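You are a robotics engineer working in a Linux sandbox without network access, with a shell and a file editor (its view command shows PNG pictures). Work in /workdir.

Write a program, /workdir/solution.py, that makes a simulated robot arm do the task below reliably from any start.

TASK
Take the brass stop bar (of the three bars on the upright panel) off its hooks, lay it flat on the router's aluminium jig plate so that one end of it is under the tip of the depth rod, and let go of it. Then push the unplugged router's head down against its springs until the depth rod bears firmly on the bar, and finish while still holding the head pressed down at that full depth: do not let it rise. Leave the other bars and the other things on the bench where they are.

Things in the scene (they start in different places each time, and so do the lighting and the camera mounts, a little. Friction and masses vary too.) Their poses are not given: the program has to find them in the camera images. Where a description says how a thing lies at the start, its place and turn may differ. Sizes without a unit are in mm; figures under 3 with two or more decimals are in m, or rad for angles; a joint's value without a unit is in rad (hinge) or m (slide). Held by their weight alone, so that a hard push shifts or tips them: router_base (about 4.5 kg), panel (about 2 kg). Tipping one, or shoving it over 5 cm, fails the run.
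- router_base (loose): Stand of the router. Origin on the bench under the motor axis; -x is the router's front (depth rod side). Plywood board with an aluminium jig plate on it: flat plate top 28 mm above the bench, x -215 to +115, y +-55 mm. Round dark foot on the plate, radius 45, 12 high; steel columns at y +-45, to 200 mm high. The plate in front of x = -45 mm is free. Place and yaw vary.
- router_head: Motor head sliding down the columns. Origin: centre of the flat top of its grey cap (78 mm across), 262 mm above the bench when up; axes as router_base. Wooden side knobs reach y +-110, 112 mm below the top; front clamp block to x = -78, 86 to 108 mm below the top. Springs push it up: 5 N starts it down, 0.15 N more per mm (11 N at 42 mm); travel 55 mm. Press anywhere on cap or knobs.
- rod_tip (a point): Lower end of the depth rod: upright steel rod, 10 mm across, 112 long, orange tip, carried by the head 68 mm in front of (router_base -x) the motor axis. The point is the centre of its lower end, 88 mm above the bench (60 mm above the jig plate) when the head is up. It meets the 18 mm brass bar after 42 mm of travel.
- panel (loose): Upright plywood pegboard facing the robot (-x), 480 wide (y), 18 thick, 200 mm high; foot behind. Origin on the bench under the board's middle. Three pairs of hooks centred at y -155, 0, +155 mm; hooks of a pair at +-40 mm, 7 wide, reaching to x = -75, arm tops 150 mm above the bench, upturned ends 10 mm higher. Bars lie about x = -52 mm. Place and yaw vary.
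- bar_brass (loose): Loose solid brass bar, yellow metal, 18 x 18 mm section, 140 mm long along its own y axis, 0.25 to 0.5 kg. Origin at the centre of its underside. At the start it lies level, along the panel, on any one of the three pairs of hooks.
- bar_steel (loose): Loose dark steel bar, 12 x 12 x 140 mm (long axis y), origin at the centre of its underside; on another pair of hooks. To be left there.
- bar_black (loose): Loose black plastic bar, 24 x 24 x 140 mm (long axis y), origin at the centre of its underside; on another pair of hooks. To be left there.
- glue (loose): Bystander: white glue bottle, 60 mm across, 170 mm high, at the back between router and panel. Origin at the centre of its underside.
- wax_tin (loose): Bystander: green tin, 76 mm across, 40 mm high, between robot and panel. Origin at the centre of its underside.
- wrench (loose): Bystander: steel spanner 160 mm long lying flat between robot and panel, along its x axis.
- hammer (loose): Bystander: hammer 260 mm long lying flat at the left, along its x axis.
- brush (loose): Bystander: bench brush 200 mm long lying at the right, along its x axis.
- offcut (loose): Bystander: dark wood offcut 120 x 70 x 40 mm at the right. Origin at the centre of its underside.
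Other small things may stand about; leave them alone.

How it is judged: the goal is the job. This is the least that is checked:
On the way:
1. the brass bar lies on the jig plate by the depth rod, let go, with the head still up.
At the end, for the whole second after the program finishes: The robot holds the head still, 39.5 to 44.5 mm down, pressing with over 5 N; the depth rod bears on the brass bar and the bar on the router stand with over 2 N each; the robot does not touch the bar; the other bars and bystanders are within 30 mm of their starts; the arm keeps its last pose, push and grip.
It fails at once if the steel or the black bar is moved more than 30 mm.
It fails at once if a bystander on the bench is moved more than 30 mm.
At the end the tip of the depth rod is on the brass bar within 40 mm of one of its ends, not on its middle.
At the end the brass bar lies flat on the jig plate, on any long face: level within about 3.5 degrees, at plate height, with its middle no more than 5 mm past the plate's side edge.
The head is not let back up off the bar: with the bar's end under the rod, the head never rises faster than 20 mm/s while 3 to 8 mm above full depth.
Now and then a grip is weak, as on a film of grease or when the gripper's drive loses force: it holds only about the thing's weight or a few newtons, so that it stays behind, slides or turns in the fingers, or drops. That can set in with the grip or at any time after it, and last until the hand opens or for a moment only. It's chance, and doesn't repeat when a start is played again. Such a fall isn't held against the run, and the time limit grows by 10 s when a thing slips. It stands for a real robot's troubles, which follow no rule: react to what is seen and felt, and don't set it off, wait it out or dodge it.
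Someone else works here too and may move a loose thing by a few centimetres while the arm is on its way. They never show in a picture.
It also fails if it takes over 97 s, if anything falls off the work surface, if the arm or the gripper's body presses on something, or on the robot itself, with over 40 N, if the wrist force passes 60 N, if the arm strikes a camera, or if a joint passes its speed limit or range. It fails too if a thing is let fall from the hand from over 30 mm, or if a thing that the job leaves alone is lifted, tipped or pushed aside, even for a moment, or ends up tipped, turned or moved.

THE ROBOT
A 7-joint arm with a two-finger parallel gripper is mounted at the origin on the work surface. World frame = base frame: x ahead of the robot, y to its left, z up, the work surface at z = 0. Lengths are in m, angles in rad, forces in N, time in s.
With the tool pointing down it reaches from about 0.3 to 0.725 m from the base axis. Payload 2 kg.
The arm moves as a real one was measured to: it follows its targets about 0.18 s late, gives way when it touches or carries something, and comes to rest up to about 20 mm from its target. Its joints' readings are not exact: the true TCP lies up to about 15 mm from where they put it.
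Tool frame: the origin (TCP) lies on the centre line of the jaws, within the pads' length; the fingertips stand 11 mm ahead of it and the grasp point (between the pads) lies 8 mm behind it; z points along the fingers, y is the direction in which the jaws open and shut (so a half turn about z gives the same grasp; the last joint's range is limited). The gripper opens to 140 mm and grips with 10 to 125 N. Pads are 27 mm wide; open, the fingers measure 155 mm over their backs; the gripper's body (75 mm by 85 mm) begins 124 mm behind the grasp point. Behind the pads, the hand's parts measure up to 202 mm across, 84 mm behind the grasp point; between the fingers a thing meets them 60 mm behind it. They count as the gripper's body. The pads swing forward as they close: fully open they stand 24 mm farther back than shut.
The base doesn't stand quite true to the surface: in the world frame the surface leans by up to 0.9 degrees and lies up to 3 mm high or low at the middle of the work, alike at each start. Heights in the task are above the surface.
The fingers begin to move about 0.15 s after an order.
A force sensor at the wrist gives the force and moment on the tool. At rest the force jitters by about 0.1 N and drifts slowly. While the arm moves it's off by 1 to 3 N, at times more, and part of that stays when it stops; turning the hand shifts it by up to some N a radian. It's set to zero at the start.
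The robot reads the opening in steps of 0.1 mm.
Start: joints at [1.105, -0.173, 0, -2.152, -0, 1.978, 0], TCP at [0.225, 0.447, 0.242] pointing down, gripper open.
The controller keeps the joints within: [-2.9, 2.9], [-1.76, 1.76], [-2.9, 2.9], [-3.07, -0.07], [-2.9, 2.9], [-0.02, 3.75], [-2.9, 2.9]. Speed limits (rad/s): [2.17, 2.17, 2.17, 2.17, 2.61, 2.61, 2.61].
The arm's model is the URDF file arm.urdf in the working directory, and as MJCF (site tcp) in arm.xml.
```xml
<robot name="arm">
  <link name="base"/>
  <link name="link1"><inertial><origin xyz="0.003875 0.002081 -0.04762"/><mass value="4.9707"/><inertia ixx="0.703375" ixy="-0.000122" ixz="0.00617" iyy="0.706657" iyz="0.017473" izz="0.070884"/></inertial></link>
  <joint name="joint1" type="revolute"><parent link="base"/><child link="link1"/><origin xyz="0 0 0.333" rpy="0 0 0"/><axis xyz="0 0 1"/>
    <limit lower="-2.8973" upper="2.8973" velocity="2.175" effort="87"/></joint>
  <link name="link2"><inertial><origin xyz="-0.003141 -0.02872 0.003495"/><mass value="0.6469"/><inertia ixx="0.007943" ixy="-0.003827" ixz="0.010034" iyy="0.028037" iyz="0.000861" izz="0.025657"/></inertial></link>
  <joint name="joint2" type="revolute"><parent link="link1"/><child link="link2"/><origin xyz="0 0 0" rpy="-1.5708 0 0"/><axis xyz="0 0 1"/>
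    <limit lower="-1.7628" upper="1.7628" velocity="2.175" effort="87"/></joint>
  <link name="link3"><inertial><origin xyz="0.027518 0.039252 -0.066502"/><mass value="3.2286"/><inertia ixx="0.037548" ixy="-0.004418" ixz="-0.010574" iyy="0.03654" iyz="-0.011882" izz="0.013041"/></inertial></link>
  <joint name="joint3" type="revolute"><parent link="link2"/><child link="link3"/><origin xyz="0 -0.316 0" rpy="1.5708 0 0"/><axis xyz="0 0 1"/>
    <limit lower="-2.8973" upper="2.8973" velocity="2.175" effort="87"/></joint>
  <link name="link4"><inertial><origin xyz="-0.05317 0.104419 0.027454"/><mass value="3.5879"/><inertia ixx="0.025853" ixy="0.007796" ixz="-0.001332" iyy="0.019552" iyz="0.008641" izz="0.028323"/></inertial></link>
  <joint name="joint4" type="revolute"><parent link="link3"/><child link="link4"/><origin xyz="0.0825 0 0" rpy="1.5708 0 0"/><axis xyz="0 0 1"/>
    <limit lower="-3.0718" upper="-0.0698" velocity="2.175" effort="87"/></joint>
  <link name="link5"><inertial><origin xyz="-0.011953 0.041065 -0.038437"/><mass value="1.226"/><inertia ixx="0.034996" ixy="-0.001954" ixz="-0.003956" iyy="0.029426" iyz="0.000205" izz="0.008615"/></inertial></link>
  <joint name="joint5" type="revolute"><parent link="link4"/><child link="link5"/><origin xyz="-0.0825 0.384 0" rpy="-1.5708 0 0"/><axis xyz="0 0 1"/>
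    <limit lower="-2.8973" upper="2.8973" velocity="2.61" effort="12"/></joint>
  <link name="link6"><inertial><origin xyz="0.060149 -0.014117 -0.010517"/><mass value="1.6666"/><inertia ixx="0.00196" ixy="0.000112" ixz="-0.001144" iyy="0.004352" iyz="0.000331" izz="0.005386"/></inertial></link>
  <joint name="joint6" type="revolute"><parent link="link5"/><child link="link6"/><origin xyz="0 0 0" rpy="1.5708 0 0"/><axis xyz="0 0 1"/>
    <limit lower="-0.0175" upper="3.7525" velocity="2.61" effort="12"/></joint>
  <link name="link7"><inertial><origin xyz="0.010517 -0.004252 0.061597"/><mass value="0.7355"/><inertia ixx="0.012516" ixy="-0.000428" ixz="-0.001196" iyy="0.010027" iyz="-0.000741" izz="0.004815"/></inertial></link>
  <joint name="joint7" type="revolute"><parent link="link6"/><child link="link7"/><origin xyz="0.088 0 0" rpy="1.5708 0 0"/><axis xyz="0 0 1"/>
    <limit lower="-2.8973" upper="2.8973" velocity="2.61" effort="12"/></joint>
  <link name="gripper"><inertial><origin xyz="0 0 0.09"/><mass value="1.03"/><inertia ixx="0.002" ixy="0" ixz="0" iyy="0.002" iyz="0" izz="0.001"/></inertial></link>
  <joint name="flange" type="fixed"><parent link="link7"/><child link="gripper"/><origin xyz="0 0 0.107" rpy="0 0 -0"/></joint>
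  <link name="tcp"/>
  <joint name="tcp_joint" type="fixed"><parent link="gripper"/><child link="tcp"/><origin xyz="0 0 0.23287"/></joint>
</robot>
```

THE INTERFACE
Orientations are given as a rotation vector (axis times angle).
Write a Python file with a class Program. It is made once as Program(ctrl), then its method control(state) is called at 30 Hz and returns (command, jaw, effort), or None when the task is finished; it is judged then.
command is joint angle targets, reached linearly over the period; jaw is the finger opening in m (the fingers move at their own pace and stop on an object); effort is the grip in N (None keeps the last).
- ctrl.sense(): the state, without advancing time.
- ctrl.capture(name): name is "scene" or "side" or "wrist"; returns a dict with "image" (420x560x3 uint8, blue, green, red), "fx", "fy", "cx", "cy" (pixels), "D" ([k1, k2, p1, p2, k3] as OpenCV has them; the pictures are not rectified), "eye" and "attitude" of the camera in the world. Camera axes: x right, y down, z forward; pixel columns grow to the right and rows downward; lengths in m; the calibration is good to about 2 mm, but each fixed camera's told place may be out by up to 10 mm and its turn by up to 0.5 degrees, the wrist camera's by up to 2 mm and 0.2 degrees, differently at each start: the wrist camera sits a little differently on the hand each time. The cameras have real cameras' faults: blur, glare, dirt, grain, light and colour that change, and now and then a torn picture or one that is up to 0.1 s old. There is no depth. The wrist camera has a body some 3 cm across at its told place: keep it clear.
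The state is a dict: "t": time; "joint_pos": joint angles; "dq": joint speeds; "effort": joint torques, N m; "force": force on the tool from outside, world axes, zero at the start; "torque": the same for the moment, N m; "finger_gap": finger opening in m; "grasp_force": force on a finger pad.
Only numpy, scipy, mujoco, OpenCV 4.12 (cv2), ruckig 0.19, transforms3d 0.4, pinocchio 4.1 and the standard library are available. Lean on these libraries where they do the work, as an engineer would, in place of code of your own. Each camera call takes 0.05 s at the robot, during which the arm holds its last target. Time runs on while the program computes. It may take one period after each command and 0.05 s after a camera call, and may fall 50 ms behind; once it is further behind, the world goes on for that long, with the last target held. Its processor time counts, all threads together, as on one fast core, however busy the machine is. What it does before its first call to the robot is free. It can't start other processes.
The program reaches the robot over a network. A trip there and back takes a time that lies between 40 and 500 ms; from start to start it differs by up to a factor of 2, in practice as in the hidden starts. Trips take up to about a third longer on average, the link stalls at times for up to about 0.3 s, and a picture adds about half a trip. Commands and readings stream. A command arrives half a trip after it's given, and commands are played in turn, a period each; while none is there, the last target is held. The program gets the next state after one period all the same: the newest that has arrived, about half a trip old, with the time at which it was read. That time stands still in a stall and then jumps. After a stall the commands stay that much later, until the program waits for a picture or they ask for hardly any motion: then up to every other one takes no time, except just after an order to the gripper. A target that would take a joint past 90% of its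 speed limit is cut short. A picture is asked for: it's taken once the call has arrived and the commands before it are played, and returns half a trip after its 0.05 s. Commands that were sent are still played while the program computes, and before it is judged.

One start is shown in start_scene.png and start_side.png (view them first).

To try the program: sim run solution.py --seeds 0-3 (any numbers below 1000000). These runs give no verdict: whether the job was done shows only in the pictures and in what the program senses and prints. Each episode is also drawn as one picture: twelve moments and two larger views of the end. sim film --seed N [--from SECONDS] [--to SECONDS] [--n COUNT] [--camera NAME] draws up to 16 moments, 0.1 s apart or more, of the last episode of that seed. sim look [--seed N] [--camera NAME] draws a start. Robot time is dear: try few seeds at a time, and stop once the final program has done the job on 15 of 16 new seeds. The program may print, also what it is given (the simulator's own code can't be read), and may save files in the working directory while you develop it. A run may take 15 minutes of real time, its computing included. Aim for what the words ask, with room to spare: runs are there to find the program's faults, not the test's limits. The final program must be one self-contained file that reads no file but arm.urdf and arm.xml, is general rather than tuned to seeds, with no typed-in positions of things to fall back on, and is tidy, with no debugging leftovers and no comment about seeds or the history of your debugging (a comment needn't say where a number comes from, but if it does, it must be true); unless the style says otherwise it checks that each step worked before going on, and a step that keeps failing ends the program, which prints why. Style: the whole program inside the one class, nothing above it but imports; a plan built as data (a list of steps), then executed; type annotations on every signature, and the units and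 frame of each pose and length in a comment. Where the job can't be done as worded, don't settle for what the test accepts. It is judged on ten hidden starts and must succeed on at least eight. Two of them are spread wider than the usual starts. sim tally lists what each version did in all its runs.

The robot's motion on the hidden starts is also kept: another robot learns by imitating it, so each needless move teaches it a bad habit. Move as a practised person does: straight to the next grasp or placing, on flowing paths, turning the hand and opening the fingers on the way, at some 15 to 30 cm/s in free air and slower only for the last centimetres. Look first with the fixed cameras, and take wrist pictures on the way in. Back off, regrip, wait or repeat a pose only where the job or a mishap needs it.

View /workdir/start_scene.png

View /workdir/start_side.png

```bash
cd /workdir; ls -la; cat arm.xml; sim --help; sim run --help; sim look --help; sim film --help; nproc; python -V
```

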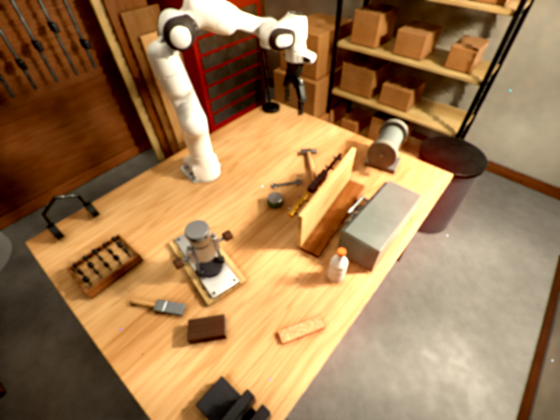

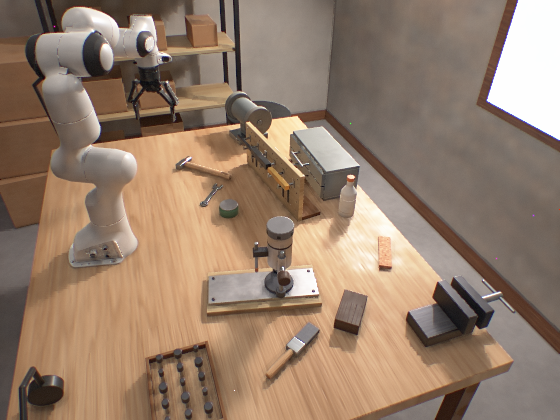

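```text
total 660
drwxr-xr-x  3 agent agent   4096 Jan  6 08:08 .
drwxr-xr-x 23 root  root    4096 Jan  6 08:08 ..
-rw-r--r--  1 agent agent   3564 Jan  1  1970 arm.urdf
-rw-r--r--  1 agent agent   2534 Jan  1  1970 arm.xml
drwxr-xr-x  2 agent agent   4096 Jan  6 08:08 pics
-rw-r--r--  1 agent agent 326093 Jan  1  1970 start_scene.png
-rw-r--r--  1 agent agent 326929 Jan  1  1970 start_side.png
<mujoco model="arm">
  <compiler angle="radian" eulerseq="XYZ"/>
  <worldbody>
    <body name="link1" pos="0 0 0.333" euler="0 0 0">
      <joint name="joint1" axis="0 0 1" range="-2.8973 2.8973" armature="0.161"/>
      <inertial pos="0.003875 0.002081 -0.04762" mass="4.9707" fullinertia="0.703375 0.706657 0.070884 -0.000122 0.00617 0.017473"/>
      <body name="link2" pos="0 0 0" euler="-1.5708 0 0">
        <joint name="joint2" axis="0 0 1" range="-1.7628 1.7628" armature="0.236"/>
        <inertial pos="-0.003141 -0.02872 0.003495" mass="0.6469" fullinertia="0.007943 0.028037 0.025657 -0.003827 0.010034 0.000861"/>
        <body name="link3" pos="0 -0.316 0" euler="1.5708 0 0">
          <joint name="joint3" axis="0 0 1" range="-2.8973 2.8973" armature="0.154"/>
          <inertial pos="0.027518 0.039252 -0.066502" mass="3.2286" fullinertia="0.037548 0.03654 0.013041 -0.004418 -0.010574 -0.011882"/>
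          <body name="link4" pos="0.0825 0 0" euler="1.5708 0 0">
            <joint name="joint4" axis="0 0 1" range="-3.0718 -0.0698" armature="0.104"/>
            <inertial pos="-0.05317 0.104419 0.027454" mass="3.5879" fullinertia="0.025853 0.019552 0.028323 0.007796 -0.001332 0.008641"/>
            <body name="link5" pos="-0.0825 0.384 0" euler="-1.5708 0 0">
              <joint name="joint5" axis="0 0 1" range="-2.8973 2.8973" armature="0.0567"/>
              <inertial pos="-0.011953 0.041065 -0.038437" mass="1.226" fullinertia="0.034996 0.029426 0.008615 -0.001954 -0.003956 0.000205"/>
              <body name="link6" pos="0 0 0" euler="1.5708 0 0">
                <joint name="joint6" axis="0 0 1" range="-0.0175 3.7525" armature="0.0485"/>
                <inertial pos="0.060149 -0.014117 -0.010517" mass="1.6666" fullinertia="0.00196 0.004352 0.005386 0.000112 -0.001144 0.000331"/>
                <body name="link7" pos="0.088 0 0" euler="1.5708 0 0">
                  <joint name="joint7" axis="0 0 1" range="-2.8973 2.8973" armature="0.033"/>
                  <inertial pos="0.010517 -0.004252 0.061597" mass="0.7355" fullinertia="0.012516 0.010027 0.004815 -0.000428 -0.001196 -0.000741"/>
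                  <body name="gripper" pos="0 0 0.107" euler="0 0 -0">
                    <inertial pos="0 0 0.090" mass="1.03" diaginertia="0.002 0.002 0.001"/>
                    <site name="tcp" pos="0 0 0.23287"/>
                  </body>
                </body>
              </body>
            </body>
          </body>
        </body>
      </body>
    </body>
  </worldbody>
</mujoco>usage: sim [-h] {run,look,film,tally} ...

positional arguments:
  {run,look,film,tally}

options:
  -h, --help            show this help message and exit
usage: sim run [-h] [--seeds SEEDS] [--film] program

positional arguments:
  program

options:
  -h, --help     show this help message and exit
  --seeds SEEDS
  --film
usage: sim look [-h] [--seed SEED] [--camera CAMERA]

options:
  -h, --help       show this help message and exit
  --seed SEED
  --camera CAMERA
usage: sim film [-h] [--seed SEED] [--from START] [--to STOP] [--n N]
                [--camera CAMERA]

options:
  -h, --help       show this help message and exit
  --seed SEED
  --from START
  --to STOP
  --n N
  --camera CAMERA
4
Python 3.13.15
```

```bash
cd /workdir; mkdir -p data; cat > grab.py <<'E'
import numpy as np, pickle, time, os
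class Program:
    def __init__(s, ctrl):
        s.c=ctrl
        d={'s':ctrl.sense()}
        for n in ['scene','side','wrist']:
            d[n]=ctrl.capture(n)
            print(n,{k:v for k,v in d[n].items() if k!='image'}, ctrl.sense()['t'])
        print(d['s'])
        i=len(os.listdir('data'))
        pickle.dump(d,open(f'data/g{i}.pkl','wb'))
    def control(s,st): return None
E
time sim run grab.py --seeds 0-1; ls pics data; sim look --seed 2; sim look --seed 3 --camera side; sim tally
```

```text
seed 0: ran (1.97 s)
  peaks (forces smoothed over 0.04 s; joint_speed as a share of its limit): {'wrist_N': 0.04, 'joint_speed': 0.0}
  printed:
    scene {'fx': 291.75, 'fy': 291.75, 'cx': 282.0, 'cy': 217.0, 'D': array([-0.0317,  0.    ,  0.    ,  0.    ,  0.    ]), 'eye': array([ 1.05029157, -0.63295144,  0.99625155]), 'attitude': array([-2.29258429, -0.82963874,  0.32466578])} 0.1667
    side {'fx': 428.39124999999996, 'fy': 428.39124999999996, 'cx': 276.79625000000004, 'cy': 189.97875, 'D': array([0., 0., 0., 0., 0.]), 'eye': array([ 0.16767593, -1.24268688,  0.99521755]), 'attitude': array([-2.13814403,  0.36695265, -0.19921123])} 0.375
    wrist {'fx': 340.2, 'fy': 339.885, 'cx': 280.33125, 'cy': 211.2325, 'D': array([-0.05332,  0.06138, -0.0001 ,  0.00027, -0.02009]), 'eye': array([0.20739425, 0.36887763, 0.45354035]), 'attitude': array([0.70728647, 2.98669736, 0.34534743])} 0.6167
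    {'t': 0.0, 'joint_pos': array([ 1.10499470e+00, -1.67908839e-01,  1.08911613e-05, -2.15090159e+00,
           -1.44735320e-07,  1.97845882e+00,  1.06533327e-05]), 'dq': array([-2.71846014e-03, -1.00580232e-03, -2.18033798e-03, -9.99875704e-05,
            1.31007868e-03,  3.97642769e-03,  3.29165002e-04]), 'effort': array([ -0.06499192, -26.13518417,  -0.18038247,  24.26597798,
             0.64473082,   2.63928065,  -0.03642727]), 'force': array([0., 0., 0.]), 'torque': array([-0.00181993, -0.0011772 , -0.00273746]), 'grasp_force': 0.0, 'finger_gap': 0.139948}
seed 1: ran (2.37 s)
  peaks (forces smoothed over 0.04 s; joint_speed as a share of its limit): {'wrist_N': 0.04, 'joint_speed': 0.0}
  printed:
    scene {'fx': 291.75, 'fy': 291.75, 'cx': 282.0, 'cy': 217.0, 'D': array([-0.0317,  0.    ,  0.    ,  0.    ,  0.    ]), 'eye': array([ 1.05464495, -0.65348743,  0.95416879]), 'attitude': array([-2.26317344, -0.80302659,  0.321242  ])} 0.2583
    side {'fx': 428.39124999999996, 'fy': 428.39124999999996, 'cx': 276.79625000000004, 'cy': 189.97875, 'D': array([0., 0., 0., 0., 0.]), 'eye': array([ 0.1674143 , -1.22867136,  1.01002148]), 'attitude': array([-2.14187619,  0.40854335, -0.17964738])} 0.575
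    wrist {'fx': 340.2, 'fy': 339.885, 'cx': 280.33125, 'cy': 211.2325, 'D': array([-0.05332,  0.06138, -0.0001 ,  0.00027, -0.02009]), 'eye': array([0.20739353, 0.36887801, 0.45354081]), 'attitude': array([0.70728714, 2.98669738, 0.34534709])} 0.9083
    {'t': 0.0, 'joint_pos': array([ 1.10500139e+00, -1.67902704e-01,  1.55592374e-06, -2.15090825e+00,
            1.74620900e-06,  1.97847652e+00, -2.57764832e-06]), 'dq': array([-2.32376054e-03, -3.40663839e-06,  2.96928497e-03,  2.23503594e-03,
            1.64889148e-03,  1.92762859e-03,  1.10245347e-03]), 'effort': array([ -0.05894562, -26.09019397,  -0.15875404,  24.31953379,
             0.68480753,   2.65656004,  -0.0371317 ]), 'force': array([0., 0., 0.]), 'torque': array([ 0.00270135, -0.00618057,  0.00182859]), 'grasp_force': 0.0, 'finger_gap': 0.139948}
2 run
data:
g0.pkl
g1.pkl

pics:
picture: /workdir/pics/look_1.png
picture: /workdir/pics/look_2.png
version 1, grab.py: 2 runs, on seeds 0-1; peak wrist force 0 N, highest fall 0 mm, largest shift of a thing to be left alone 0 mm
The program as it stands hasn't run.

real	0m5.715s
user	0m0.028s
sys	0m0.008s
```

```bash
cd /workdir; cat > v.py <<'E'
import pickle,cv2,numpy as np
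rows=[]
for i in range(2):
    d=pickle.load(open(f'data/g{i}.pkl','rb'))
    rows.append(np.hstack([d[n]['image'] for n in ['scene','side','wrist']]))
cv2.imwrite('t.png',np.vstack(rows))
E
python v.py; python -c "
import cv2
a=cv2.imread('start_side.png');b=cv2.imread('start_scene.png')
cv2.imwrite('t2.png',np.hstack([cv2.resize(a[110:330,180:380],None,fx=4,fy=4,interpolation=2),cv2.resize(b[120:340,160:380],None,fx=4,fy=4,interpolation=2)]) if (np:=__import__('numpy')) else 0)"
```

View /workdir/t.png

View /workdir/t2.png

View /workdir/pics/look_1.png

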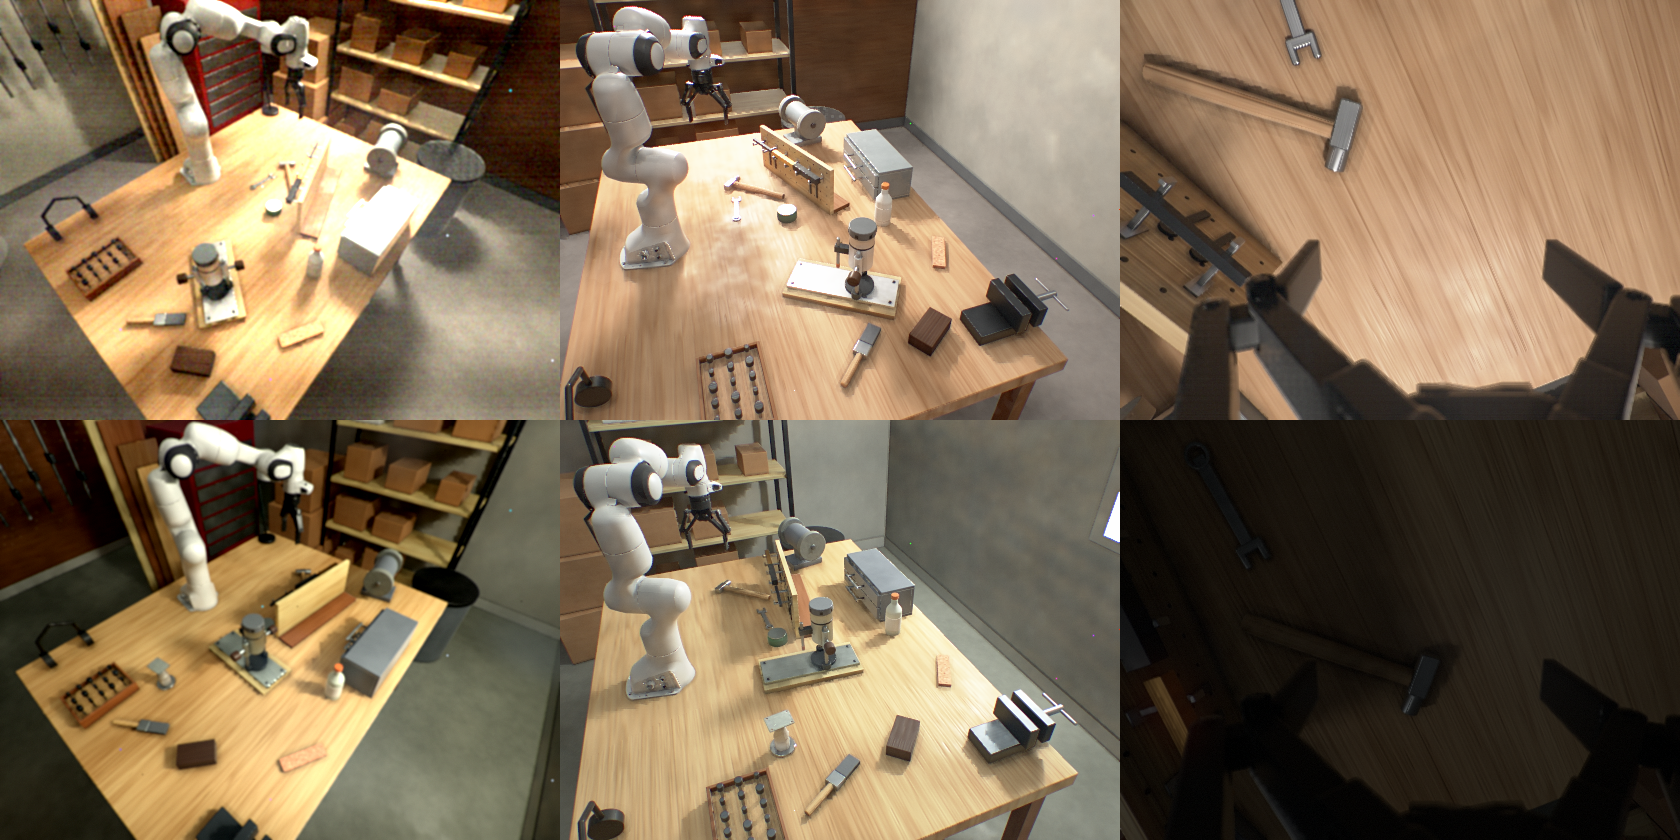

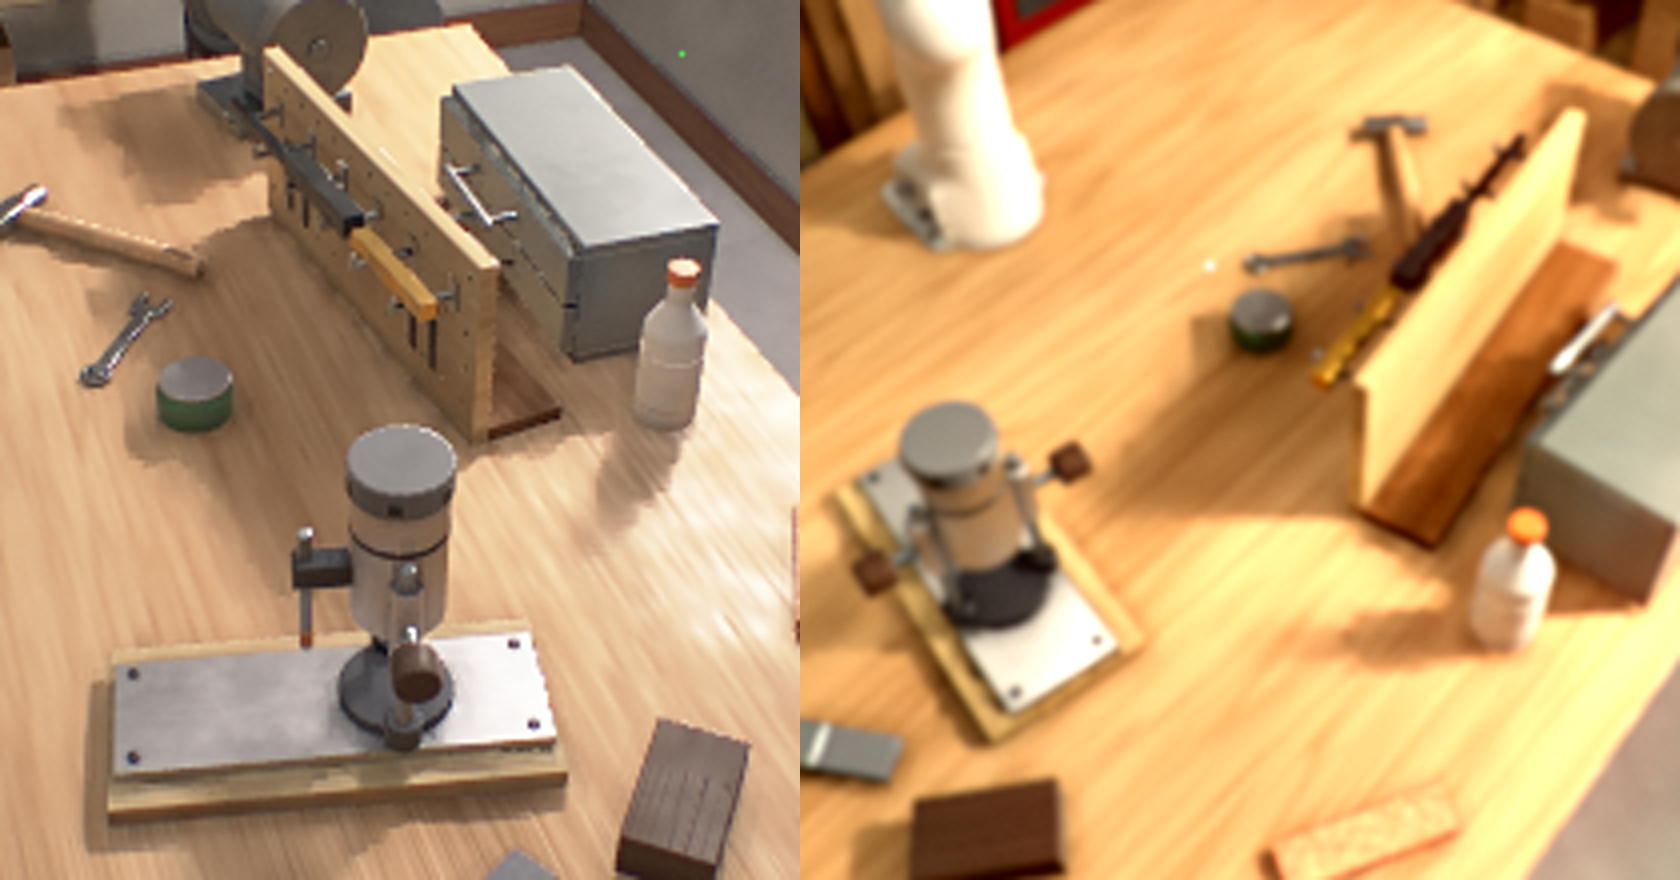

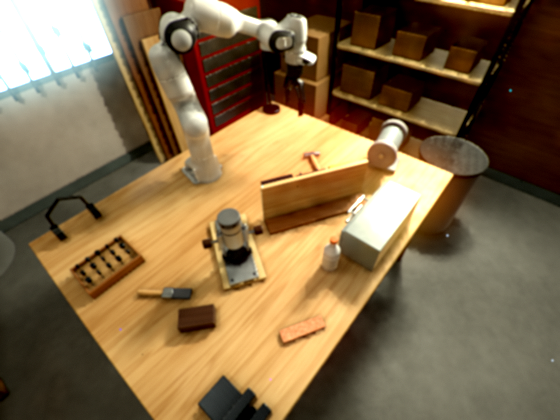

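```bash
cd /workdir; cat > grab.py <<'E'
import numpy as np, pickle, time, os
class Program:
    def __init__(s, ctrl):
        d={'s':ctrl.sense()}
        for n in ['scene','side','wrist']:
            d[n]=ctrl.capture(n)
        pickle.dump(d,open(f'data/g_{time.time():.3f}.pkl','wb'))
        print(time.time(), d['side']['eye'])
    def control(s,st): return None
E
sim run grab.py --seeds 2-13 | grep -v peaks; ls data
```

```text
seed 2: ran (2.17 s)
  printed:
    1799222977.904272 [ 0.16488516 -1.22212114  1.03245139]
seed 3: ran (2.28 s)
  printed:
    1799222977.8985538 [ 0.14714328 -1.21498062  0.99769194]
seed 4: ran (2.32 s)
  printed:
    1799222979.2109168 [ 0.18292223 -1.25709018  1.02480962]
seed 5: ran (2.39 s)
  printed:
    1799222979.7987113 [ 0.14827001 -1.23232126  1.01778896]
seed 6: ran (2.14 s)
  printed:
    1799222983.8234415 [ 0.16625288 -1.23825792  1.01160517]
seed 7: ran (2.14 s)
  printed:
    1799222983.7341197 [ 0.14834868 -1.24456004  1.01818562]
seed 8: ran (2.5 s)
  printed:
    1799222985.5247273 [ 0.18132758 -1.24296273  1.03657398]
seed 9: ran (2.35 s)
  printed:
    1799222985.8014178 [ 0.18013192 -1.2247258   1.01638413]
seed 10: ran (2.26 s)
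  printed:
    1799222989.4279695 [ 0.18458265 -1.22010886  1.03664582]
seed 11: ran (2.24 s)
  printed:
    1799222989.309413 [ 0.176031   -1.24482758  1.04211109]
seed 12: ran (2.26 s)
  printed:
    1799222991.111258 [ 0.14942288 -1.2212606   1.03067723]
seed 13: ran (2.33 s)
  printed:
    1799222991.2169461 [ 0.15433286 -1.23592588  1.02949071]
12 run
g0.pkl
g1.pkl
g_1799222977.895.pkl
g_1799222977.901.pkl
g_1799222979.207.pkl
g_1799222979.798.pkl
g_1799222983.731.pkl
g_1799222983.821.pkl
g_1799222985.524.pkl
g_1799222985.800.pkl
g_1799222989.306.pkl
g_1799222989.425.pkl
g_1799222991.110.pkl
g_1799222991.216.pkl
```

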